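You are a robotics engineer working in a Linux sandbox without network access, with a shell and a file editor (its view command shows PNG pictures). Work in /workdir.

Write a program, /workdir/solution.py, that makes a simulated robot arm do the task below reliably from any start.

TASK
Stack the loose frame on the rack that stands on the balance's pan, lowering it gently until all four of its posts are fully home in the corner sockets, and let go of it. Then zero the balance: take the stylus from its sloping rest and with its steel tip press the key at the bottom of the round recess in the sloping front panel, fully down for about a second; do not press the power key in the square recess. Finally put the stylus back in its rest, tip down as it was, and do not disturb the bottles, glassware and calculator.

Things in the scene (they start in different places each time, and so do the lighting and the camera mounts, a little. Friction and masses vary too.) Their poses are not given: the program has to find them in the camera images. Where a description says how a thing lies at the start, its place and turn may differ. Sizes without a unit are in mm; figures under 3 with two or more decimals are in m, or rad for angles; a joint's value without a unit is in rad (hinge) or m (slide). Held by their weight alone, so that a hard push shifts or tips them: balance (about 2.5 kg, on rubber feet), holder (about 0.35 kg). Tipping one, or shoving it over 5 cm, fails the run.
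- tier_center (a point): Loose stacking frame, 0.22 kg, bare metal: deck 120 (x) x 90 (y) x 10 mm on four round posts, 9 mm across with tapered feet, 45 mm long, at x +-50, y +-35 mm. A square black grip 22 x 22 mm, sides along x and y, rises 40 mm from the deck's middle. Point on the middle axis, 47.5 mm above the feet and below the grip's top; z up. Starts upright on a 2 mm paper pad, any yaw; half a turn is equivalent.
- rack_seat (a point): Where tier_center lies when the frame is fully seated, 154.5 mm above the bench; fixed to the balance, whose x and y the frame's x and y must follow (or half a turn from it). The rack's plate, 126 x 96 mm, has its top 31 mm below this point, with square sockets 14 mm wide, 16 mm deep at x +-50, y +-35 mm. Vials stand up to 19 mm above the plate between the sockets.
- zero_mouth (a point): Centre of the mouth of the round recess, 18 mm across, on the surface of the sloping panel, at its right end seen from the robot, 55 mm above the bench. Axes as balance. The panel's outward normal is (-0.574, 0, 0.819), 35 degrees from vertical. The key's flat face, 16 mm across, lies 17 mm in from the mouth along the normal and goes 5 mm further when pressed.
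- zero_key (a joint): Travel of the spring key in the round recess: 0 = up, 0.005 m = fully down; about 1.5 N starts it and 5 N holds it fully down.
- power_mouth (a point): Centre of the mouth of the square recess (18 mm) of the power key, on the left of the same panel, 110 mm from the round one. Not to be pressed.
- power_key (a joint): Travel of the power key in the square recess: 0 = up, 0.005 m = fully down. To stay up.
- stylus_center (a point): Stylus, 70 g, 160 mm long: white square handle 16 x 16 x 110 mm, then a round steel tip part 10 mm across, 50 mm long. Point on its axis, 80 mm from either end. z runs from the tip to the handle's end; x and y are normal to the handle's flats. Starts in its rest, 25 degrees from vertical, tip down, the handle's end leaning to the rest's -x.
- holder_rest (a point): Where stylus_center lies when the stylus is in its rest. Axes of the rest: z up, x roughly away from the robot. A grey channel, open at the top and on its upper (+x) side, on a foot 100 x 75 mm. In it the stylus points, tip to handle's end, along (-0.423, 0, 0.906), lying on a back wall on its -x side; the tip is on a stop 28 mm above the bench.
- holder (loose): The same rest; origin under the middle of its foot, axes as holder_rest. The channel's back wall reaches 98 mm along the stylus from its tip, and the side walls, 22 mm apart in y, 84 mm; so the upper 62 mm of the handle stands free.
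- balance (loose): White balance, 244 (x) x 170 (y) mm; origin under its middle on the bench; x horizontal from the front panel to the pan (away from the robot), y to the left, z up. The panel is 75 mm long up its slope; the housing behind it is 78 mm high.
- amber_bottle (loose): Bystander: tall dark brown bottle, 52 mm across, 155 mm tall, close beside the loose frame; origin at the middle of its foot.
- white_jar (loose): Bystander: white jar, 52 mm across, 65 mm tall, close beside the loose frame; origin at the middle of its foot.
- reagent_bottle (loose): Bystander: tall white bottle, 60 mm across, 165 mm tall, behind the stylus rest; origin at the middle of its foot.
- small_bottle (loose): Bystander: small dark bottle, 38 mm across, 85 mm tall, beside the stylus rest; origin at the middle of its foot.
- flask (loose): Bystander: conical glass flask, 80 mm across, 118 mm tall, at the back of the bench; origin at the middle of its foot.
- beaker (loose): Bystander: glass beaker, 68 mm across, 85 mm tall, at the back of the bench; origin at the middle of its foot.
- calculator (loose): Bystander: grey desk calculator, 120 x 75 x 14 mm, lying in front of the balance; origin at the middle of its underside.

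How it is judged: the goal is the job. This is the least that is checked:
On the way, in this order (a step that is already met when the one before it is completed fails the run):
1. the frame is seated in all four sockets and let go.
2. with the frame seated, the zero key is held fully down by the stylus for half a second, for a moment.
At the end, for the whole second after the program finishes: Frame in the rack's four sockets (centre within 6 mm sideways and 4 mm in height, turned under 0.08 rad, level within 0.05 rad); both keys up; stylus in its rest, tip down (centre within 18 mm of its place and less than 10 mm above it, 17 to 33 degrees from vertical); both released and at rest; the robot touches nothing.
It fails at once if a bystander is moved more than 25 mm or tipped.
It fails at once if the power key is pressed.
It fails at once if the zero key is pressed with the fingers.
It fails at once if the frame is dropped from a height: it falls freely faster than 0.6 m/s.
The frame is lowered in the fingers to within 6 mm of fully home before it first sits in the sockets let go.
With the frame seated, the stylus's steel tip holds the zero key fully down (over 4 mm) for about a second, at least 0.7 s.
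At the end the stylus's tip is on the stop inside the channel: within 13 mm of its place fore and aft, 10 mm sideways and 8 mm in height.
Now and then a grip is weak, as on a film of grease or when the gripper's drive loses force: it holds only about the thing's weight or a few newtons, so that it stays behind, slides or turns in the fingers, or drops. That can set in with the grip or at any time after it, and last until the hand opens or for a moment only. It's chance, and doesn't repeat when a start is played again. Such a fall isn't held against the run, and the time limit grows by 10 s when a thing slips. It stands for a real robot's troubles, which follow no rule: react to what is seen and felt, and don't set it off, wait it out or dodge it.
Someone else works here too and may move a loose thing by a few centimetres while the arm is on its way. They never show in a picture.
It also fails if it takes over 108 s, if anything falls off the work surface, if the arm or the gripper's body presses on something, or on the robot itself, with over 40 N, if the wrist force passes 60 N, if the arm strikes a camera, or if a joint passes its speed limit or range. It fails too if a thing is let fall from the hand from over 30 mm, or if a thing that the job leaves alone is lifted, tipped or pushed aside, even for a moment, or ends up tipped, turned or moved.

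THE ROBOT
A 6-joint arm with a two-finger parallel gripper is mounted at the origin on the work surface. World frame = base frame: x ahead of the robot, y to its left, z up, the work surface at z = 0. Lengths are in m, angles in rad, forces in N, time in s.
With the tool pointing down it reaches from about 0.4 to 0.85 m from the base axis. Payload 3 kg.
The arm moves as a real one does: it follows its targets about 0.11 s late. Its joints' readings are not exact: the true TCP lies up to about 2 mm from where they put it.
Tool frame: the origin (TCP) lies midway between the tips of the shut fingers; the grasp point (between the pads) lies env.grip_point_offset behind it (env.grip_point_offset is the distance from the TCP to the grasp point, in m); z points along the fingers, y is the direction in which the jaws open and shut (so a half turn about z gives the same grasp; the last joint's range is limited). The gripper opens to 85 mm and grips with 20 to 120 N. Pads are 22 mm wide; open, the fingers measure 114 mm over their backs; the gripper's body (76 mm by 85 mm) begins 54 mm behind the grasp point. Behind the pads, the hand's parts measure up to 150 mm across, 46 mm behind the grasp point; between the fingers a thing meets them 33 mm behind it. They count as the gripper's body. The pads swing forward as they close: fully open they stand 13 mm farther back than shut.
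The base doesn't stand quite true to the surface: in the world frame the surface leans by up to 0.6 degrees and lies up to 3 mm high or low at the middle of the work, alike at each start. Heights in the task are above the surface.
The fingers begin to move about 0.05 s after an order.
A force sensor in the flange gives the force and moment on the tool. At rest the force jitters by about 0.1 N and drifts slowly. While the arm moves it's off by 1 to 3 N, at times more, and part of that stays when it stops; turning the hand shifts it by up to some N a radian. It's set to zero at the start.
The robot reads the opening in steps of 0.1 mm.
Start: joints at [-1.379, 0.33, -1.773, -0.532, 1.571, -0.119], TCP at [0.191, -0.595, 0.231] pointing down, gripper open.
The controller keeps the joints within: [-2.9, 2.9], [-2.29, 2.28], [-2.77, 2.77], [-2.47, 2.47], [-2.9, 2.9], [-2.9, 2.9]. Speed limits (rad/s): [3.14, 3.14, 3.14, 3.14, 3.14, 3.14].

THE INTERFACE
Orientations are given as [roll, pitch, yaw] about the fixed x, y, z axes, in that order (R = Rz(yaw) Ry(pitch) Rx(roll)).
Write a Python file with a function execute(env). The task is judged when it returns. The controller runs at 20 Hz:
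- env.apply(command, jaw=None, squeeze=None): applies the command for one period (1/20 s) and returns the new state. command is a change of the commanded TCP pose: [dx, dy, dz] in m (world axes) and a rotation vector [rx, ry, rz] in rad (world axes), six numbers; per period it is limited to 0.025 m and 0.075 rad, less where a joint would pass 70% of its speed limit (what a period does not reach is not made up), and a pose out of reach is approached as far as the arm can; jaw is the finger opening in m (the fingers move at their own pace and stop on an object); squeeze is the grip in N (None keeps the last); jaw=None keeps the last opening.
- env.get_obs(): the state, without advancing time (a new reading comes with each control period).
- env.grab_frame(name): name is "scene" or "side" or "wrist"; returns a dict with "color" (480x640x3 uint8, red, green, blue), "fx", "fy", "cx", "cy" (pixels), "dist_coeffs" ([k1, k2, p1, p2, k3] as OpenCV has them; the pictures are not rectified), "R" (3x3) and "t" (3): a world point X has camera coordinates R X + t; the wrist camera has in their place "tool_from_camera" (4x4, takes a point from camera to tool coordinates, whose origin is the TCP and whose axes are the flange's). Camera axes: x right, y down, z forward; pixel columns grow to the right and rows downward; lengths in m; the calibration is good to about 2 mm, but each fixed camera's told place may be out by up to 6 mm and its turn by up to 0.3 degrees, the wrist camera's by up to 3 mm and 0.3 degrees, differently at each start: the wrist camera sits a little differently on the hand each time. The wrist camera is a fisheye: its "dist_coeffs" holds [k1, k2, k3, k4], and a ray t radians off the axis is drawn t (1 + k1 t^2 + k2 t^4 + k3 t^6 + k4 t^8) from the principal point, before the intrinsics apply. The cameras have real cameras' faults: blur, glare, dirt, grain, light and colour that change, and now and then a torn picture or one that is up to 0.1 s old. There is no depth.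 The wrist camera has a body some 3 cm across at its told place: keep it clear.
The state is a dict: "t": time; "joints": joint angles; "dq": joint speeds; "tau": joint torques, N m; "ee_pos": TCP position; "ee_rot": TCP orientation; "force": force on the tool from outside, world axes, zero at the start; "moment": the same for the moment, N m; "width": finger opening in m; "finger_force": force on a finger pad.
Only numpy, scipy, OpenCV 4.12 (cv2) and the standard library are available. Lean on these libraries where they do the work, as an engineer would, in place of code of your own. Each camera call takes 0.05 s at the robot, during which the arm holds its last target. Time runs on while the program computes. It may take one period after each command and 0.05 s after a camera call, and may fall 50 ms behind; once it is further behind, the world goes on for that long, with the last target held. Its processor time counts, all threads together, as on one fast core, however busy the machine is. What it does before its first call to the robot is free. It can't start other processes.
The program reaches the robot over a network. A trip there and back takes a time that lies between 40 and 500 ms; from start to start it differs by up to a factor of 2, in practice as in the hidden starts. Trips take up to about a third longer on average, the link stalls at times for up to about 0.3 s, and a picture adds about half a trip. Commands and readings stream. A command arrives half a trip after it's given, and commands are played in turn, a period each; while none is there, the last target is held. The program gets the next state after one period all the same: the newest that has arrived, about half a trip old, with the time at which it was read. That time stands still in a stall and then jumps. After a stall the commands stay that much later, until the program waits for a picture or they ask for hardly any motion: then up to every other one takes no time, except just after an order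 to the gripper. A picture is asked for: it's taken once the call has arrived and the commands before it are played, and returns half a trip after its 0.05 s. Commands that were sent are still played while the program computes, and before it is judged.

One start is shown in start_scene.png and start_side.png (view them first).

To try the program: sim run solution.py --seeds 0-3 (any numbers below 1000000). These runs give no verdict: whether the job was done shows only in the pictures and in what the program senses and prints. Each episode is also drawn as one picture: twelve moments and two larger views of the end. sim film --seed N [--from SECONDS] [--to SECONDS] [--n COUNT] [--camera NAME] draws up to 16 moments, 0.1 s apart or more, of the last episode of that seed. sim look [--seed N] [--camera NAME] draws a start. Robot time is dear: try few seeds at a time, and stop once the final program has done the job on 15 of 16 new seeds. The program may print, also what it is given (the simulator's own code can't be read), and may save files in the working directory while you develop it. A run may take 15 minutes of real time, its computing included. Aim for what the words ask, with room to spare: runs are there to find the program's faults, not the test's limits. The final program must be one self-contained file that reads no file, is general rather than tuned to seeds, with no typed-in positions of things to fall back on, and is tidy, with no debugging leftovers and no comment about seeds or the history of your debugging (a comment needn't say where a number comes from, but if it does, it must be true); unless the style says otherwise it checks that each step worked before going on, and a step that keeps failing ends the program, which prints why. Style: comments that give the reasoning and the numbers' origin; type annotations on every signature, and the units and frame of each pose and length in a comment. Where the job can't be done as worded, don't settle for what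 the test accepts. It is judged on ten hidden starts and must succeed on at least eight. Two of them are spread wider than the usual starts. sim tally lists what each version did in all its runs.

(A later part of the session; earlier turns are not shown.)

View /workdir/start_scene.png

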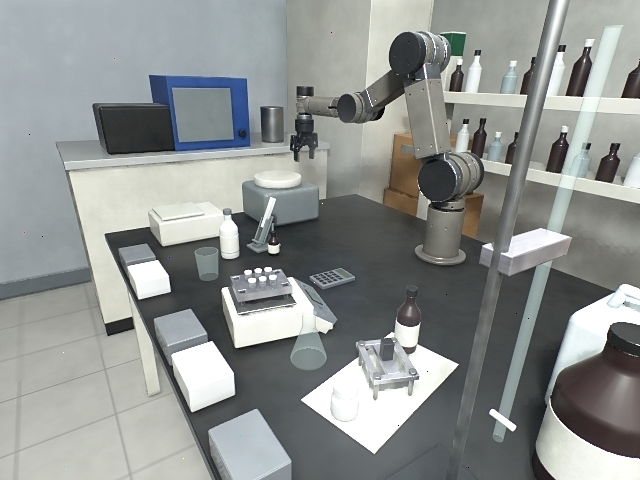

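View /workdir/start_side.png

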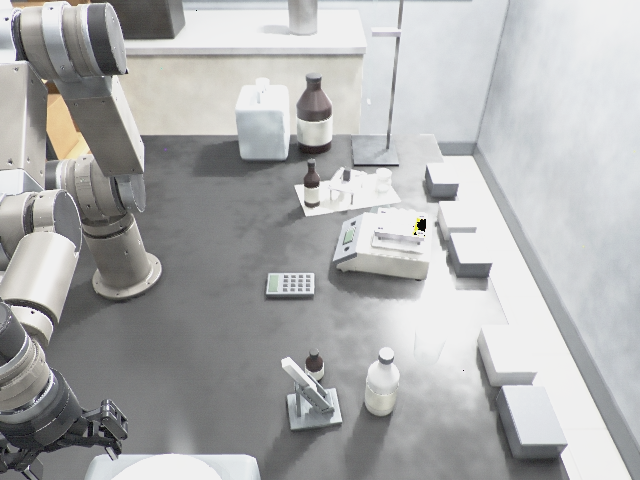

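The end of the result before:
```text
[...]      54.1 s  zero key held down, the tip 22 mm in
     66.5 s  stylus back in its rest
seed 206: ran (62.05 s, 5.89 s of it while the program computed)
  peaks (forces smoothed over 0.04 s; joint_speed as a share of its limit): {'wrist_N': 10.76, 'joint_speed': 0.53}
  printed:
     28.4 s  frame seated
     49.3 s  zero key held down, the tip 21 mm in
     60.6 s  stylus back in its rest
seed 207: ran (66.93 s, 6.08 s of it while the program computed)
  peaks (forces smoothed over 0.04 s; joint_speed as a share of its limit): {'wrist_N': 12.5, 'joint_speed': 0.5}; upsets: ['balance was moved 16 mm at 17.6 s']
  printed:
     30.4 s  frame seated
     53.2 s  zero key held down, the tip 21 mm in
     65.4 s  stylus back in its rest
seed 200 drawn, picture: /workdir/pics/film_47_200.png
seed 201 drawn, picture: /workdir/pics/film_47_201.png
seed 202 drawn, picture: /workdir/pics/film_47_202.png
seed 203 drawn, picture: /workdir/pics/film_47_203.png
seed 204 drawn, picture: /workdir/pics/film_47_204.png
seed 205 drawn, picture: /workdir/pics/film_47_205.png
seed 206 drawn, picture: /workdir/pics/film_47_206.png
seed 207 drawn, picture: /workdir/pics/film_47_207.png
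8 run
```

```bash
cd /workdir && grep -n '^class \|^def ' solution.py | awk '{print $2}' | sed 's/(.*//' | sort | uniq -d; wc -l solution.py; md5sum solution.py; grep -n -i 'seed\|DBG\|open(' solution.py; sim run solution.py --seeds 208-215
```

```text
1413 solution.py
4beacb267ad2af30d9da3d301a4bcc55  solution.py
seed 208: ran (105.07 s, 8.95 s of it while the program computed)
  peaks (forces smoothed over 0.04 s; joint_speed as a share of its limit): {'wrist_N': 28.97, 'joint_speed': 0.45}
  printed:
     29.3 s  frame seated
     39.4 s  zero the balance: the grip on the stylus is weak
     53.1 s  zero the balance: the key did not go fully down (tip -4 mm in)
     58.0 s  zero the balance: the key did not go fully down (tip -3 mm in)
     68.2 s  zero the balance: the stylus needs a new grip
     90.0 s  zero key held down, the tip 22 mm in
    103.6 s  stylus back in its rest
seed 209: ran (65.6 s, 5.95 s of it while the program computed)
  peaks (forces smoothed over 0.04 s; joint_speed as a share of its limit): {'wrist_N': 9.42, 'joint_speed': 0.51}
  printed:
     29.3 s  frame seated
     51.4 s  zero key held down, the tip 21 mm in
     64.1 s  stylus back in its rest
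seed 210: ran (76.06 s, 6.52 s of it while the program computed)
  peaks (forces smoothed over 0.04 s; joint_speed as a share of its limit): {'wrist_N': 23.33, 'joint_speed': 0.35}; upsets: ['balance was moved 23 mm at 22.4 s']
  printed:
     26.2 s  stack the frame: the posts stopped 15 mm short of home
     38.3 s  frame seated
     61.0 s  zero key held down, the tip 22 mm in
     74.6 s  stylus back in its rest
seed 211: ran (74.26 s, 6.58 s of it while the program computed)
  peaks (forces smoothed over 0.04 s; joint_speed as a share of its limit): {'wrist_N': 14.52, 'joint_speed': 0.38}; upsets: ['balance was moved 22 mm at 21.6 s']
  printed:
     24.8 s  stack the frame: the posts stopped 14 mm short of home
     37.2 s  frame seated
     60.2 s  zero key held down, the tip 21 mm in
     72.8 s  stylus back in its rest
seed 212: ran (64.18 s, 6.1 s of it while the program computed)
  peaks (forces smoothed over 0.04 s; joint_speed as a share of its limit): {'wrist_N': 14.55, 'joint_speed': 0.35}
  printed:
     28.7 s  frame seated
     50.4 s  zero key held down, the tip 22 mm in
     62.7 s  stylus back in its rest
seed 213: ran (74.12 s, 5.91 s of it while the program computed)
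  peaks (forces smoothed over 0.04 s; joint_speed as a share of its limit): {'wrist_N': 12.76, 'joint_speed': 0.46}
  printed:
     29.9 s  frame seated
     39.7 s  zero the balance: the grip on the stylus is weak
     59.2 s  zero key held down, the tip 21 mm in
     72.6 s  stylus back in its rest
seed 214: ran (67.94 s, 6.64 s of it while the program computed)
  peaks (forces smoothed over 0.04 s; joint_speed as a share of its limit): {'wrist_N': 11.57, 'joint_speed': 0.41}; upsets: ['balance was moved 24 mm at 19.6 s']
  printed:
     31.8 s  frame seated
     55.1 s  zero key held down, the tip 19 mm in
     66.5 s  stylus back in its rest
seed 215: ran (69.07 s, 6.2 s of it while the program computed)
  peaks (forces smoothed over 0.04 s; joint_speed as a share of its limit): {'wrist_N': 14.02, 'joint_speed': 0.54}; upsets: ['balance was moved 25 mm at 17.6 s']
  printed:
     31.5 s  frame seated
     54.6 s  zero key held down, the tip 23 mm in
     67.6 s  stylus back in its rest
seed 208 drawn, picture: /workdir/pics/film_55_208.png
seed 209 drawn, picture: /workdir/pics/film_55_209.png
seed 210 drawn, picture: /workdir/pics/film_55_210.png
seed 211 drawn, picture: /workdir/pics/film_55_211.png
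seed 212 drawn, picture: /workdir/pics/film_55_212.png
seed 213 drawn, picture: /workdir/pics/film_55_213.png
seed 214 drawn, picture: /workdir/pics/film_55_214.png
seed 215 drawn, picture: /workdir/pics/film_55_215.png
8 run
```

View /workdir/pics/film_55_208.png

View /workdir/pics/film_55_214.png

```bash
cd /workdir && cat dev/p6_job.py
```

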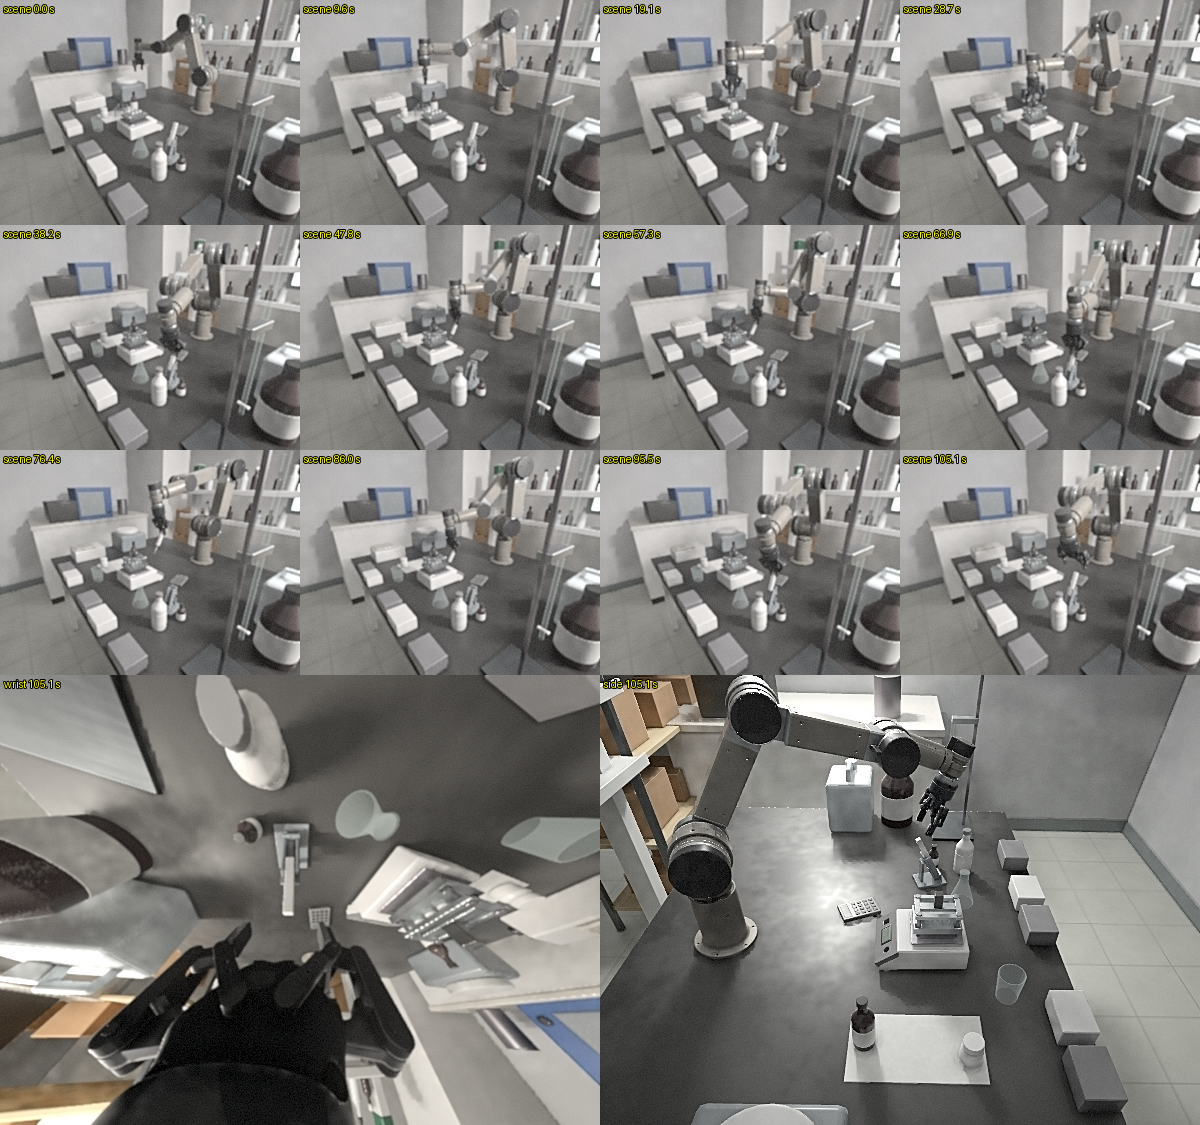

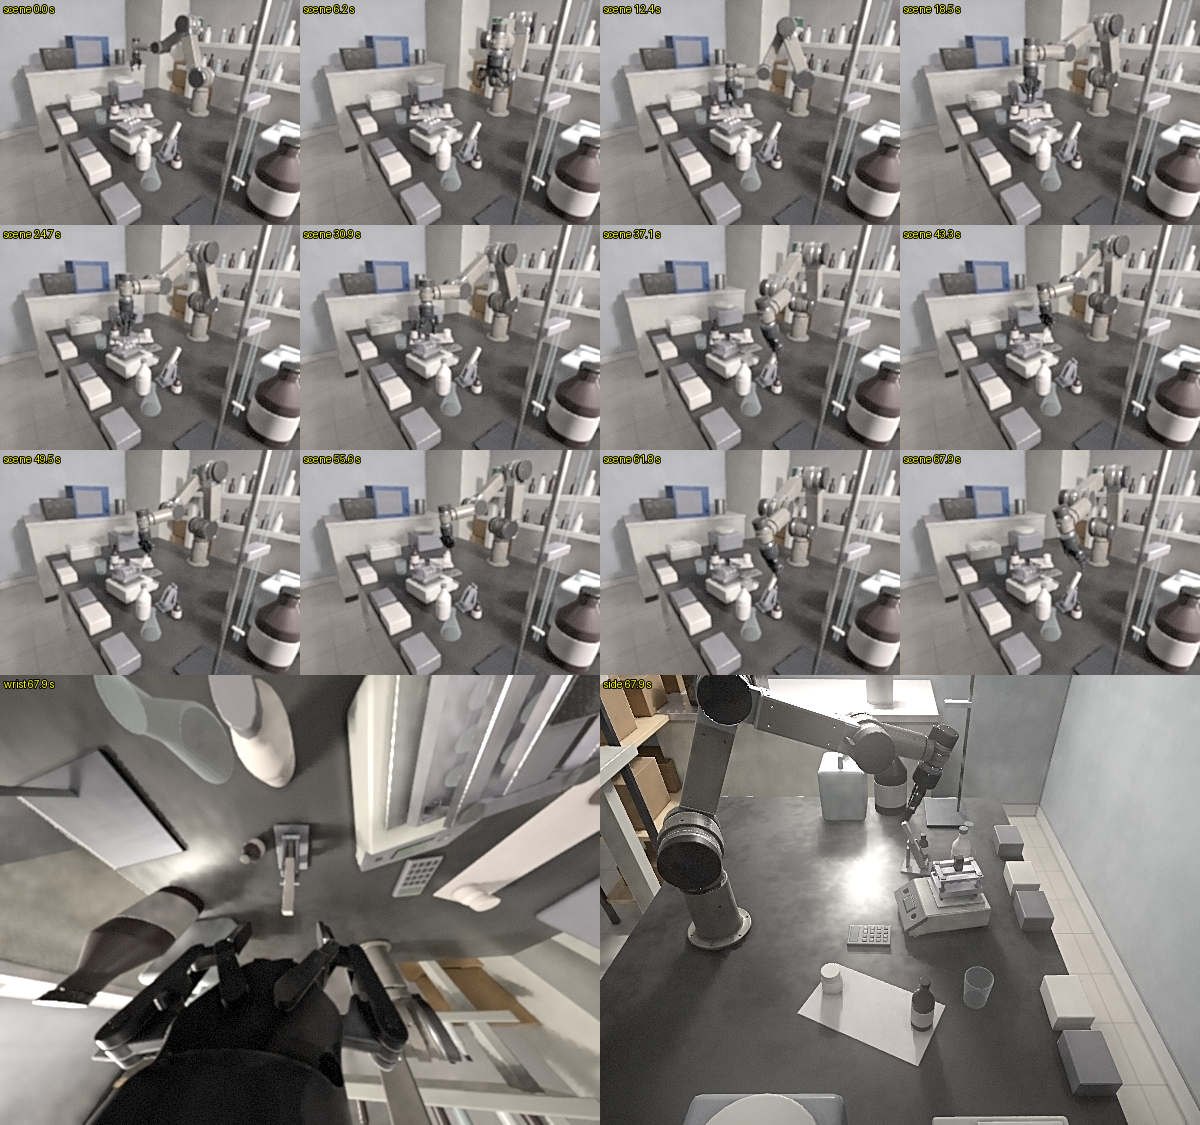

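```text
# ------------------------------------------------------------------ the job

TRIES = 6
OPEN = 85 * MM
NARROW = 30 * MM         # opening near the bench, from which the pads hardly swing forward
BENCH = np.array([0.26, -0.6]), np.array([0.82, 0.6])  # corners (m, world x and y) of the area searched
FRAME_GRASP = 81 * MM    # above its feet: fingertips 7 mm over the deck, palm clear of the grip
STYLUS_GRASP = 133 * MM  # from its tip: fingertips clear of the rest, palm clear of the handle's end
PAD = 2 * MM             # the paper under the loose frame
STYLUS_SQUEEZE = 35.0    # N: light, so that it slides before a collision builds up much force
CRUISE = 0.23            # TCP height (m) at which the empty hand clears everything
FRAME_TOP = 202 * MM     # of the stacked frame, above the bench
BOTTLE_TOP = 165 * MM    # the tallest bystander


def bench_grasp(along: float, angle: float, spin: float = 0.0) -> Array:
    """Tool pose (m, stylus frame, x up) on a lying stylus, `along` (m) from its tip and at `angle`
    (rad) to it, with the lower corners of the fingertips 1 mm over the bench. A `spin` of half a
    turn (rad) puts the camera on the side away from the tip."""
    return hand_pose((11 * MM * abs(np.cos(angle)) - 7 * MM, 0, along), 0, -angle) @ pose(turn=spin * EZ)


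# Steep enough for the hand to clear the bench, flat enough to serve at the key and at the rest.
WORKING_GRASPS = [bench_grasp(112 * MM, angle * DEG) for angle in (65, 60, 70, 55)]
# Near its centre of mass, good only for moving it.
MOVING_GRASPS = [bench_grasp(along * MM, angle * DEG, spin) for angle in (90, 100, 80, 110, 120, 128)
                 for along in (75, 65, 100) for spin in (0, np.pi)]


class Retry(Exception):
    """A step went wrong in a way that doing it again can mend."""


class Job:
    """The task's steps. Each can be entered again from whatever state a failed try left."""

    def __init__(self, env: Any) -> None:
        self.scene = Scene()
        self.loaded_rest = rest_model(True)
        self.arm = Arm(env, self.watch_grip)
        self.grasp_point = -env.grip_point_offset * EZ  # m, tool frame
        self.grip_width, self.squeeze = 0.0, 0.0        # m and N, on the thing now held
        self.bottle = np.zeros(3)                       # the amber bottle's foot: m, world frame
        self.pad = np.zeros(3)                          # the paper under the frame's start, likewise
        self.zeroed = False
        self.missed_presses = 0                         # with this grip; one that slips counts twice
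        self.stylus_in_rest = True                      # where it was last left or found

    def say(self, text: str) -> None:
        print(f"{self.arm.state['t']:5.1f} s  {text}")

    def persist(self, what: str, step: Callable[[], None]) -> None:
        for _ in range(TRIES):
            try:
                return step()
            except Retry as reason:
                self.say(f"{what}: {reason}")
        raise Failure(f"could not {what} in {TRIES} tries")

    # ---- looking

    def survey(self) -> None:
        """Find everything from above. The hand turns between views to show the camera's mount."""
        scene = self.scene
        wanted = [(scene.balance, scene.balance.model, np.arange(-0.9, 0.9, 0.05)),
                  (scene.frame, scene.frame.model, np.arange(0, np.pi, 0.075)),
                  (scene.rest, self.loaded_rest, np.arange(-1.2, 1.2, 0.07))]
        found: dict[str, Array] = {}
        # A second, closer pass is made, and believed more readily, if the first leaves doubt.
        for x, height, ys, least in ((0.44, 0.30, (-0.28, 0, 0.28), SURE),
                                     (0.41, 0.26, (0.36, 0.2, 0, -0.2, -0.36), FOUND)):
            shots = []
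            for y in ys:
                self.arm.move(hand_pose((x, y, height), 1.8 * y))
                shots.append(self.arm.shoot())
            for thing, model, yaws in wanted:
                starts = scan(shots, model, *BENCH, yaws, 4 * MM, 4 if thing is scene.balance else 40)
                if thing is not scene.balance and scene.balance.name in found:
                    # The balance is full of edges that would pass for the other things'.
                    middle = found[scene.balance.name] @ pose(-40 * MM * EX)
                    starts = [at for at in starts if (np.abs(twist(middle, at)[:2]) > (0.14, 0.11)).any()]
                fit = scene.best_fit(shots, model, starts[:20], LOOSE)
                self.say(f"{thing.name} {fit.at[:3,3]} {heading(fit.at):.2f} {fit.score:.2f}") #DBG
                if fit.score > least:
                    found[thing.name] = fit.at
            if len(found) == len(wanted):
                break
        else:
            raise Failure("cannot find the " + " or the ".join(t.name for t, _, _ in wanted if t.name not in found))
        at = found[scene.balance.name]
        scene.put(scene.balance, pose((*at[:2, 3], 0), heading(at) * EZ), spread((6, 6, 2.5), (0.35, 0.35, 3)))
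        scene.stand(scene.frame, found[scene.frame.name], PAD)
        scene.stand(scene.rest, found[scene.rest.name], 0.0)
        for shot in shots:
            for thing in (scene.balance, scene.frame):
                if abs(shot.tool[1, 3] - thing.at[1, 3]) < 0.37:
                    scene.track(thing, shot)
        self.pad = scene.frame.at[:3, 3].copy()
        self.bottle = find_amber_bottle(shots, self.pad)
        self.say(f"bottle {self.bottle} {scene.balance.at[:3,2:].T}") #DBG

    def look(self, *things: Thing) -> Shot:
        """Take a picture and bring the things up to date; glare or a torn picture gets two more."""
        for _ in range(3):
            shot = self.arm.shoot()
            self.watch_grip()
            unseen = [thing for thing in things if not self.see(thing, shot)]
            if not unseen:
                return shot
        if unseen[0] in (self.scene.frame, self.scene.stylus) and not unseen[0].held:
            unseen[0].fallen = True
        raise Retry(f"lost sight of the {unseen[0].name}")

    def see(self, thing: Thing, shot: Shot) -> bool:
        """Update one thing from the picture; False if it is not to be seen."""
        scene = self.scene
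        if thing.held:
            return scene.track_held(thing, shot, self.grasp_point)
        if thing is not scene.stylus:
            return scene.track(thing, shot)
        if self.stylus_in_rest:  # where it has 3 mm of play sideways
            scene.put(thing, scene.rest.at @ STYLUS_AT_REST, spread((1.5, 2, 1.5), (1, 0.7, 0.7)), scene.rest)
        else:
            scene.put(thing, thing.at, spread((3, 3, 3), (2, 2, 1)))
        return scene.correct(thing, shot) > 0.8 * thing.found

    def look_around(self, place: Array) -> list[Shot]:
        """Two pictures from above, with open fingers, of what lies near `place` (m, world frame)."""
        bearing, radius = np.arctan2(place[1], place[0]), np.clip(np.hypot(*place[:2]) - 0.05, 0.39, 0.7)
        self.arm.set_jaw(OPEN)
        shots = []
        for side in (-1, 1):
            turn = bearing + side * 0.07 / radius
            view = hand_pose((radius * np.cos(turn), radius * np.sin(turn), 0.26), turn)
            self.travel(view, CRUISE, 0.4)
            shots.append(self.scene.aim(self.arm.shoot()))
        return shots

    # ---- handling

    def watch_grip(self) -> None:
        """Note a weak grip; raise if the fingers have closed on nothing where they held something."""
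        for thing in self.scene.things:
            thing.shaken |= thing.held and self.grip_is_weak()
            if thing.held and self.arm.state["width"] < 0.5 * self.grip_width:
                thing.at, thing.held, thing.fallen = self.arm.tool() @ thing.at, False, True
                raise Retry(f"the {thing.name} slipped out of the fingers")

    def grip_is_weak(self) -> bool:
        return bool(self.arm.state["finger_force"] < 0.5 * self.squeeze)

    def slip_since(self, thing: Thing, before: Array) -> bool:
        """Whether the held thing has left the pose `before` (m, tool frame) by more than the
        camera's error and the pads' closing can explain."""
        change = twist(before, thing.at)
        return bool(abs(change[2]) > 5 * MM or np.linalg.norm(change[3:]) > 6 * DEG)

    def tool_for(self, thing: Thing, at: Array) -> Array:
        """The tool pose that brings the held thing to pose `at` (both m, world frame)."""
        return at @ inverse(thing.at)

    def rise(self, height: float, speed: float) -> None:
        """Bring the TCP straight up to at least `height` (m, world frame)."""
        if height > self.arm.target[2, 3] + 1 * MM:
            self.arm.move(shifted(self.arm.target, (height - self.arm.target[2, 3]) * EZ), speed)

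    def travel(self, goal: Array, height: float, speed: float) -> None:
        """To a tool pose (m, world frame); unless it is close by, by way of a TCP `height` (m)."""
        change = twist(self.arm.target, goal)
        if np.linalg.norm((goal - self.arm.target)[:2, 3]) > 0.03 or np.linalg.norm(change[3:]) > 0.3:
            self.rise(height, speed)
            self.arm.move(shifted(goal, max(height - goal[2, 3], 0) * EZ), speed)
        self.arm.move(goal, speed)

    def close_in(self, grasp: Callable[[], Array], hover: float, *things: Thing) -> None:
        """Bring the open fingers to the tool pose `grasp()` (m, world frame), looking from `hover`
        (m) above it and again when there, as the thing may be moved up to the last moment."""
        arm = self.arm
        for count in range(7):
            goal = grasp()
            way, turn = (goal - arm.target)[:3, 3], np.linalg.norm(twist(arm.target, goal)[3:])
            if np.linalg.norm(way[:2]) > 8 * MM or turn > 6 * DEG or way[2] < -hover - 0.02:
                self.rise(goal[2, 3] + hover - 5 * MM, 0.2)
                self.travel(shifted(goal, hover * EZ), CRUISE, 0.4)
            elif abs(way[2]) > 4 * MM:
                arm.move(goal, 0.08)
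            elif count > 0:
                if np.linalg.norm(way) > 1.5 * MM or turn > 1.5 * DEG:
                    arm.move(goal, 0.05)
                return
            self.look(*things)
        raise Retry(f"the {things[-1].name} does not stay where it was seen")

    def close_on(self, thing: Thing, size: float, squeeze: float, play: float) -> None:
        """Grip a thing that is `size` (m) across with `squeeze` (N) and note how it is held;
        closing may shift it by `play` (mm and degrees)."""
        width = self.arm.set_jaw(0.0, squeeze)
        self.say(f"grip {width} {self.arm.state['finger_force']}") #DBG
        if abs(width - size) > 3 * MM:
            self.arm.set_jaw(OPEN)
            raise Retry(f"the fingers closed to {width / MM:.0f} mm, not on the {thing.name}")
        # The pads centre it and square its flats to the tool's y axis.
        at = inverse(self.arm.tool()) @ thing.at
        flat = at[:3, np.abs(at[1, :3]).argmax()]
        at = pose(self.grasp_point, np.cross(flat * np.sign(flat[1]), EY)) @ pose(-self.grasp_point) @ at
        at[1, 3] = 0.0
        self.scene.hold(thing, at, self.grasp_point, play)
        self.grip_width, self.squeeze = width, squeeze

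    def try_lift(self, thing: Thing, way: Array) -> None:
        """Lift a thing just gripped by `way` (m, world frame). If the grip does not carry it,
        set it down again and let go."""
        arm, stood, before = self.arm, self.arm.target @ thing.at, thing.at
        arm.move(shifted(arm.target, way), 0.06)
        self.look(thing)
        if self.grip_is_weak() or self.slip_since(thing, before):
            down = (stood - arm.target @ thing.at)[:3, 3] @ way / (way @ way)
            if down < -0.1:
                arm.feel(shifted(arm.target, max(down, -1) * way), 0.01, arm.force(0), 2.0)
            self.let_go(thing, OPEN if arm.target[2, 3] > 0.04 else NARROW)
            thing.at = stood
            raise Retry(f"the grip on the {thing.name} is weak")

    def let_go(self, thing: Thing, opening: float = OPEN) -> None:
        """Open the fingers to `opening` (m) and note where the thing was left."""
        self.scene.put(thing, self.arm.tool() @ thing.at, spread((2, 2, 1.5), (0.5, 0.5, 1.5)))
        self.arm.set_jaw(opening)

    def line_up(self, goal: Callable[[], Array], held: Thing, target: Thing) -> None:
        """Go to the tool pose `goal()` (m, world frame) and look, until looking changes nothing."""
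        for _ in range(3):
            self.arm.move(goal(), 0.12)
            self.look(held, target)
            miss = twist(self.arm.target @ held.at, goal() @ held.at)
            if np.linalg.norm(miss[:2]) < 3 * MM and np.linalg.norm(miss[3:]) < 3 * DEG:
                self.arm.move(goal(), 0.05)
                return
        raise Retry(f"the {held.name} will not stay lined up with the {target.name}")

    # ---- the frame

    def stack_frame(self) -> None:
        if self.scene.frame.fallen:
            self.find_frame()
        if not self.scene.frame.held:
            self.pick_frame()
        self.seat_frame()

    def find_frame(self) -> None:
        """Find a frame that has fallen and stayed upright: on the bench, in the sockets or on the plate."""
        scene, frame = self.scene, self.scene.frame
        place = frame.at[:3, 3]
        shots = self.look_around(place)
        starts = []
        for height in (PAD / 2, PLATE_TOP - SOCKET_DEPTH, PLATE_TOP):
            starts += scan(shots, frame.model, place[:2] - 0.2, place[:2] + 0.2,
                           np.arange(0, np.pi, 0.06), 3 * MM, 4, pose(height * EZ))
        fit = scene.best_fit(shots, frame.model, starts, spread((6, 6, 3), (2, 2, 3)))
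        self.say(f"refound {fit.at[:3,3]} {fit.at[:3,2]} {fit.score}") #DBG
        if fit.score < SURE:
            raise Failure("the frame has fallen and is not to be seen standing upright")
        scene.put(frame, fit.at, spread((4, 4, 2), (0.7, 0.7, 2)))

    def frame_grasp(self, quarter: int) -> Array:
        """Tool pose (m, world frame) on the frame's grip, turned by `quarter` right angles."""
        return (self.scene.frame.at @ hand_pose(FRAME_GRASP * EZ, quarter * np.pi / 2)
                @ pose(-self.grasp_point))

    def pick_frame(self) -> None:
        frame = self.scene.frame

        def awkward(quarter: int) -> float:
            """The open hand is 150 mm across its jaws, so they must not point at the bottle."""
            grasp = self.frame_grasp(quarter)
            x, y, _ = np.abs(carry(inverse(grasp), self.bottle))
            gap = np.hypot(max(x - 20 * MM, 0), max(y - 75 * MM, 0)) - 26 * MM
            return abs(joints_for(grasp)[5]) + 100 * max(0.05 - gap, 0) + 10 * (joint_room(grasp) < 0.15)

        quarter = min(range(4), key=awkward)
        self.close_in(lambda: self.frame_grasp(quarter), 55 * MM, frame)
        self.close_on(frame, 22 * MM, squeeze=50.0, play=0.4)
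        self.try_lift(frame, 12 * MM * EZ)

    def seat_frame(self) -> None:
< truncated lines 285-326 >
...stylus(self) -> None:
        rest, stylus = self.scene.rest, self.scene.stylus
        if stylus.fallen:
            self.find_stylus()
        if stylus.held or not self.stylus_in_rest:
            self.get_stylus()
            self.lay_stylus_in_rest()
        self.rise(self.arm.target[2, 3] + 65 * MM, 0.2)
        self.look(rest, stylus)  # succeeds only if the stylus is seen lying in its place
        self.say(f"miss {twist(rest.at @ STYLUS_AT_REST, stylus.at)}") #DBG
        self.say("stylus back in its rest")

    def stylus_grasp(self, at: Array, angle: float) -> Array:
        """Tool pose (m, world frame) on the handle of a stylus at pose `at` (m, world frame), the
        fingers at `angle` (rad) to its axis."""
        return at @ hand_pose(STYLUS_GRASP * EZ, 0, -angle) @ pose(-self.grasp_point)

    def grip_angle(self) -> float:
        """The arm cannot point along the stylus this near its base, so it holds it at the angle
        (rad) that leaves the joints room both at the rest and at the key."""
        rest, key = self.scene.rest.at @ STYLUS_AT_REST, self.scene.balance.at @ ZERO_MOUTH
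        places = (rest, shifted(rest, 0.17 * EZ), key @ pose(0.045 * EZ), key @ pose(-0.027 * EZ))
        return max(np.array([45, 50, 55, 60, 40, 35]) * DEG,
                   key=lambda angle: min(0.15, *(joint_room(self.stylus_grasp(at, angle)) for at in places)))

    def get_stylus(self) -> None:
        rest, stylus = self.scene.rest, self.scene.stylus
        if stylus.fallen:
            self.find_stylus()
        if stylus.held:
            return
        if not self.stylus_in_rest:
            return self.pick_up_stylus()
        angle = self.grip_angle()
        self.scene.put(stylus, rest.at @ STYLUS_AT_REST, LOOSE)
        self.close_in(lambda: self.stylus_grasp(stylus.at, angle), 60 * MM, rest, stylus)
        self.close_on(stylus, 16 * MM, STYLUS_SQUEEZE, play=2.0)
        stylus.shaken = True  # closing turns it by a few degrees
        self.try_lift(stylus, 12 * MM * EZ)

    def find_stylus(self) -> None:
        """Find a stylus that has fallen: back into its rest, into the recess, or onto the bench."""
        scene, stylus = self.scene, self.scene.stylus
        place = carry(stylus.at, 0.06 * EZ)
        shots = self.look_around(place)
        flat = pose((0.105, 0, 8 * MM), -90 * DEG * EY)  # lying, the handle's middle at the origin
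        starts = scan(shots, stylus.model, place[:2] - 0.25, place[:2] + 0.25,
                      np.arange(0, 2 * np.pi, 0.06), 3 * MM, 8, flat)
        starts += [at @ pose(0.21 * EZ, np.pi * EX) for at in starts]  # the handle alone has no front
        starts += [scene.balance.at @ ZERO_MOUTH @ pose(-17 * MM * EZ, -sag * DEG * EY) for sag in (0, 7, 14, 21)]
        home = scene.rest.at @ STYLUS_AT_REST
        fit = scene.best_fit(shots, stylus.model, [home, *starts], spread((4, 6, 6), (3, 4, 2)),
                             scene.others(stylus, shots[0]))
        self.say(f"refound {fit.at[:3,3]} {fit.at[:3,2]} {fit.score}") #DBG
        if fit.score < stylus.found:
            raise Failure("the stylus has fallen and is not to be seen")
        scene.put(stylus, fit.at, LOOSE)
        miss = twist(home, fit.at)
        self.stylus_in_rest = bool(np.abs(miss[:3]).max() < 7 * MM and np.abs(miss[3:5]).max() < 6 * DEG)

    def can_visit(self, tool: Array) -> bool:
        """Whether the hand can come straight down to a low tool pose (m, world frame)."""
        if min(joint_room(shifted(tool, height * EZ)) for height in (0, 0.1, 0.2, 0.3)) < 0.05:
            return False
        balance, rest = self.scene.balance.at, self.scene.rest.at
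        keep_out = [  # pose, then the low and high corners (mm) of a box in it
            (np.eye(4), (-2000, -2000, -50), (2000, 2000, 0)),
            (balance, (-162, -85, 0), (82, 85, 78)),
            (balance, (-67, -65, 0), (67, 65, 202)),
            (rest, (-70, -38, 0), (30, 38, 120)),
            (rest, (-40, -125, 0), (60, 125, 85)),  # the small bottle is on one side or the other
            (rest, (70, -70, 0), (190, 70, 165)),   # and the reagent bottle is behind
            (pose(self.bottle), (-30, -30, 0), (30, 30, 155))]
        # The hand as balls (mm, tool frame): camera, knuckles, body and wrist.
        centres = carry(tool, MM * np.array([(82, 21, -143), (0, 50, -65), (0, -50, -65),
                                             (0, 0, -110), (0, 0, -190)]))
        radii = MM * np.array([30, 25, 25, 50, 55])
        for at, low, high in keep_out:
            local = carry(inverse(at), centres) / MM
            if (np.linalg.norm(local - np.clip(local, low, high), axis=1) * MM < radii).any():
                return False
        return True

    def first_grasp(self, at: Array, grasps: Sequence[Array]) -> Array | None:
        """The first of `grasps` (m, stylus frame) that works on a stylus at `at` (m, world frame)."""
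        return next((grasp for grasp in grasps if self.can_visit(at @ grasp)), None)

    def pick_up_stylus(self) -> None:
        """Pick up a stylus that is not in its rest."""
        stylus = self.scene.stylus
        grasp = self.first_grasp(stylus.at, WORKING_GRASPS)
        self.grip_fallen_stylus(self.lay_stylus_on_pad() if grasp is None else grasp, look=grasp is not None)
        axis = (self.arm.target @ stylus.at)[:3, 2]  # if it is not lying it has to be drawn out lengthwise
        self.try_lift(stylus, 12 * MM * EZ if axis[2] < 0.3 else 25 * MM * axis)

    def lay_stylus_on_pad(self) -> Array:
        """Move a stylus that lies badly to where the frame stood, the one place known to be free,
        across the line to the bottle. Returns the grasp (m, stylus frame) that then works."""
        arm, stylus = self.arm, self.scene.stylus
        across = np.arctan2(*(self.bottle - self.pad)[1::-1]) + np.pi / 2
        places = [pose(self.pad, (across + turn * DEG) * EZ) @ pose((0.08, 0, 8 * MM), -90 * DEG * EY)
                  for turn in (0, 180, 25, -25, 205, 155)]
        plans = ((grasp, place) for grasp in MOVING_GRASPS if self.can_visit(stylus.at @ grasp)
                 for place in places
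                 if self.can_visit(place @ grasp) and self.first_grasp(place, WORKING_GRASPS) is not None)
        grasp, place = next(plans, (None, None))
        if grasp is None:
            raise Failure("the stylus has fallen where the arm cannot grip it")
        self.grip_fallen_stylus(grasp, look=True)
        down = self.tool_for(stylus, place)
        self.travel(shifted(down, 5 * MM * EZ), CRUISE, 0.3)
        arm.feel(shifted(down, -3 * MM * EZ), 0.004, arm.force(0), 1.5)
        self.let_go(stylus, NARROW)
        self.rise(0.1, 0.25)
        return self.first_grasp(place, WORKING_GRASPS)

    def grip_fallen_stylus(self, grasp: Array, look: bool) -> None:
        """Close the fingers on the stylus with the tool at `grasp` (m, stylus frame). Without
        `look` it has just been put down there, white on white, and is best known from that."""
        arm, stylus = self.arm, self.scene.stylus
        self.travel(shifted(stylus.at @ grasp, (0.1 if look else 0.04) * EZ), CRUISE if look else 0.19, 0.4)
        if look:
            arm.set_jaw(NARROW)
            self.look(stylus)
            arm.move(shifted(stylus.at @ grasp, 0.06 * EZ), 0.15)
        goal, zero = stylus.at @ grasp, arm.force(0)
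        # It may lie close to other things, so the fingers feel their way down, and as the pads
        # get only the handle's 16 mm to hold, they go on until they touch the bench.
        for height, speed in ((20 * MM, 0.05), (2 * MM, 0.012), (-8 * MM, TOUCH)):
            if arm.feel(shifted(goal, height * EZ), speed, zero, 4.0 if speed > CREEP else 2.0):
                break
        arm.move(shifted(arm.target, 3 * MM * EZ))  # room for the pads to swing
        arm.wait(0.2)
        if arm.target[2, 3] > goal[2, 3] + 8 * MM:
            self.rise(CRUISE, 0.2)
            raise Failure("something is in the way of the fallen stylus")
        self.close_on(stylus, 16 * MM, STYLUS_SQUEEZE, play=2.0)

    def carry_stylus(self, goal: Array) -> None:
        """Take the stylus over the bottles to a pose (m, world frame); over the stacked frame
        too if the way passes it."""
        stylus, here = self.scene.stylus, self.arm.target
        tool = self.tool_for(stylus, goal)
        way = np.linspace((here @ stylus.at)[:2, 3], goal[:2, 3], 20)
        near = np.linalg.norm(way - self.scene.balance.at[:2, 3], axis=1).min() < 0.1
        hang = max((tool - goal)[2, 3], (here - here @ stylus.at)[2, 3])
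        self.travel(tool, (FRAME_TOP if near else BOTTLE_TOP) + 10 * MM + hang, 0.3)

    def press_key(self) -> None:
        arm, stylus, balance = self.arm, self.scene.stylus, self.scene.balance

        def tip_at(depth: float) -> Array:
            """Tool pose (m, world frame) with the tip `depth` (m) inside the recess."""
            return self.tool_for(stylus, balance.at @ ZERO_MOUTH @ pose(-depth * EZ))

        def check_grip() -> None:
            """A stylus that has shifted will do, if it is held firmly and the key is in reach."""
            reach = min(joint_room(tip_at(depth)) for depth in (-45 * MM, 27 * MM))
            held_at = carry(inverse(stylus.at), self.grasp_point)
            between_pads = 0.1 < held_at[2] < 0.155 and abs(held_at[0]) < 0.022
            if self.grip_is_weak() or reach < 0.03 or not between_pads or self.missed_presses > 1:
                self.missed_presses = 0
                self.lay_stylus_in_rest()
                raise Retry("the stylus needs a new grip")

        check_grip()
        if np.linalg.norm((tip_at(0) - arm.target)[:3, 3]) > 0.05:
            self.carry_stylus(balance.at @ ZERO_MOUTH @ pose(45 * MM * EZ))
        self.look(stylus, balance)
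        check_grip()
        self.line_up(lambda: tip_at(-7 * MM), stylus, balance)
        before, normal, zero = stylus.at, (balance.at @ PANEL)[:3, 2], arm.force(0)
        # Slowly past the rim, in case of a miss. The key meets the tip at 17 mm and its spring
        # takes 5 N, so 6.5 N means its stop.
        stopped = arm.insert([(tip_at(3 * MM), 0.005, 3.0), (tip_at(17 * MM), 0.012, 6.5),
                              (tip_at(27 * MM), TOUCH, 6.5)], zero)
        depth = -(inverse(balance.at @ ZERO_MOUTH) @ arm.tool() @ stylus.at)[2, 3]
        inside = 13 * MM  # well past the rim, even if a slip has spoilt the tip's estimate
        self.zeroed = bool(stopped and depth > inside and self.keep_pressed(normal, zero))
        stylus.shaken |= not self.zeroed
        arm.move(shifted(arm.target, (depth + 25 * MM) * normal), 0.1)
        self.look(stylus, balance)
        depth -= max(twist(before, stylus.at)[2], 0)  # the stylus may have been pushed back instead
        if not self.zeroed or depth < inside:
            self.zeroed = False
            self.missed_presses += 1 + self.slip_since(stylus, before)
            raise Retry(f"the key did not go fully down (tip {depth / MM:.0f} mm in)")
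        self.say(f"zero key held down, the tip {depth / MM:.0f} mm in")

    def keep_pressed(self, normal: Array, zero: Array) -> bool:
        """Hold the key on its stop; False if the force lets up. `normal`: the panel's (world
        axes); `zero`: the force reading when free (N). The readings are a trip behind the
        commands, so the key is down for a trip longer than they show: about a second."""
        arm, began, pushes = self.arm, self.arm.state["t"], []
        while arm.state["t"] - began < max(0.85 - arm.trip, 0.5):
            pushes.append((arm.state["force"] - zero) @ normal)
            arm.step(arm.target)
        self.say(f"push {np.round(pushes,1)}") #DBG
        return bool(min(pushes) > 4.5)  # the spring alone gives 4.3 N at 4 mm

    def lay_stylus_in_rest(self) -> None:
        """Lower the held stylus into the channel until its tip is on the stop, and let go."""
        arm, rest, stylus = self.arm, self.scene.rest, self.scene.stylus

        def place(lean: float, height: float) -> Array:
            """Pose (m, world frame) of the stylus leaning back by `lean` (rad), its round tip
            `height` (m) above its place on the stop and just off the back wall."""
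            centre = carry(STYLUS_AT_REST, (1.5 * MM, 0, 5 * MM)) + height * EZ
            return rest.at @ pose(centre, -lean * EY) @ pose(-5 * MM * EZ)

        def full_lean() -> float:
            """The rest's 25 degrees; less if the stylus has turned so that the arm cannot."""
            return max(np.arange(25, 9, -3) * DEG, key=lambda lean: min(
                0.05, *(joint_room(self.tool_for(stylus, place(lean, h))) for h in (-5 * MM, 0.1, 0.16))))

        def lean_now() -> float:
            """The held stylus's lean (rad) towards the rest's -x."""
            axis = (inverse(rest.at) @ arm.target @ stylus.at)[:3, 2]
            return float(np.arctan2(-axis[0], axis[2]))

        def entry(height: float) -> Array:
            """Like `place`; in a weak grip the stylus hangs as it likes and has to go in that way."""
            lean = np.clip(lean_now(), 0, full_lean()) if self.grip_is_weak() else full_lean()
            return place(lean, height)

        self.carry_stylus(entry(0.1))
        self.look(stylus, rest)
        self.line_up(lambda: self.tool_for(stylus, entry(0.03)), stylus, rest)
        zero, near, far = arm.force(0), entry(2.5 * MM), entry(-5 * MM)
        if not arm.feel(self.tool_for(stylus, near), 0.014, zero, 2.5):
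            arm.feel(self.tool_for(stylus, far), 0.004, zero, 1.5)
        self.say(f"felt {arm.state['force']-zero} {twist(place(25*DEG,0), arm.tool() @ stylus.at)}") #DBG
        self.look(stylus, rest)
        miss = (inverse(rest.at) @ (arm.target @ stylus.at - place(lean_now(), 0)))[:3, 3]
        self.say(f"miss {miss} {lean_now()/DEG}") #DBG
        # After a slip the camera may misjudge the tip's height by 1 cm, whereas a handle that
        # lands on the walls stops 3 cm short.
        if (np.abs(miss) > (8 * MM, 6 * MM, 15 * MM)).any():
            self.rise(arm.target[2, 3] + 0.1 - miss[2], 0.1)
            stylus.shaken = True
            raise Retry("the stylus stopped short of its place")
        if lean_now() < full_lean() - 5 * DEG:  # tip it back about its tip; it falls the last bit
            for lean in np.linspace(lean_now(), full_lean() - 2 * DEG, 4)[1:]:
                arm.move(shifted(self.tool_for(stylus, place(lean, 0)), rest.at[:3, :3] @ miss), 0.06)
        self.let_go(stylus)
        self.stylus_in_rest = True

    def run(self) -> None:
        self.survey()
        self.persist("stack the frame", self.stack_frame)
        self.persist("zero the balance", self.zero_balance)
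        self.persist("put the stylus back", self.return_stylus)


def execute(env: Any) -> None:
    cv2.setNumThreads(1)
    job = Job(env)
    try:
        job.run()
    except Failure as reason:
        job.say(f"giving up: {reason}")
```

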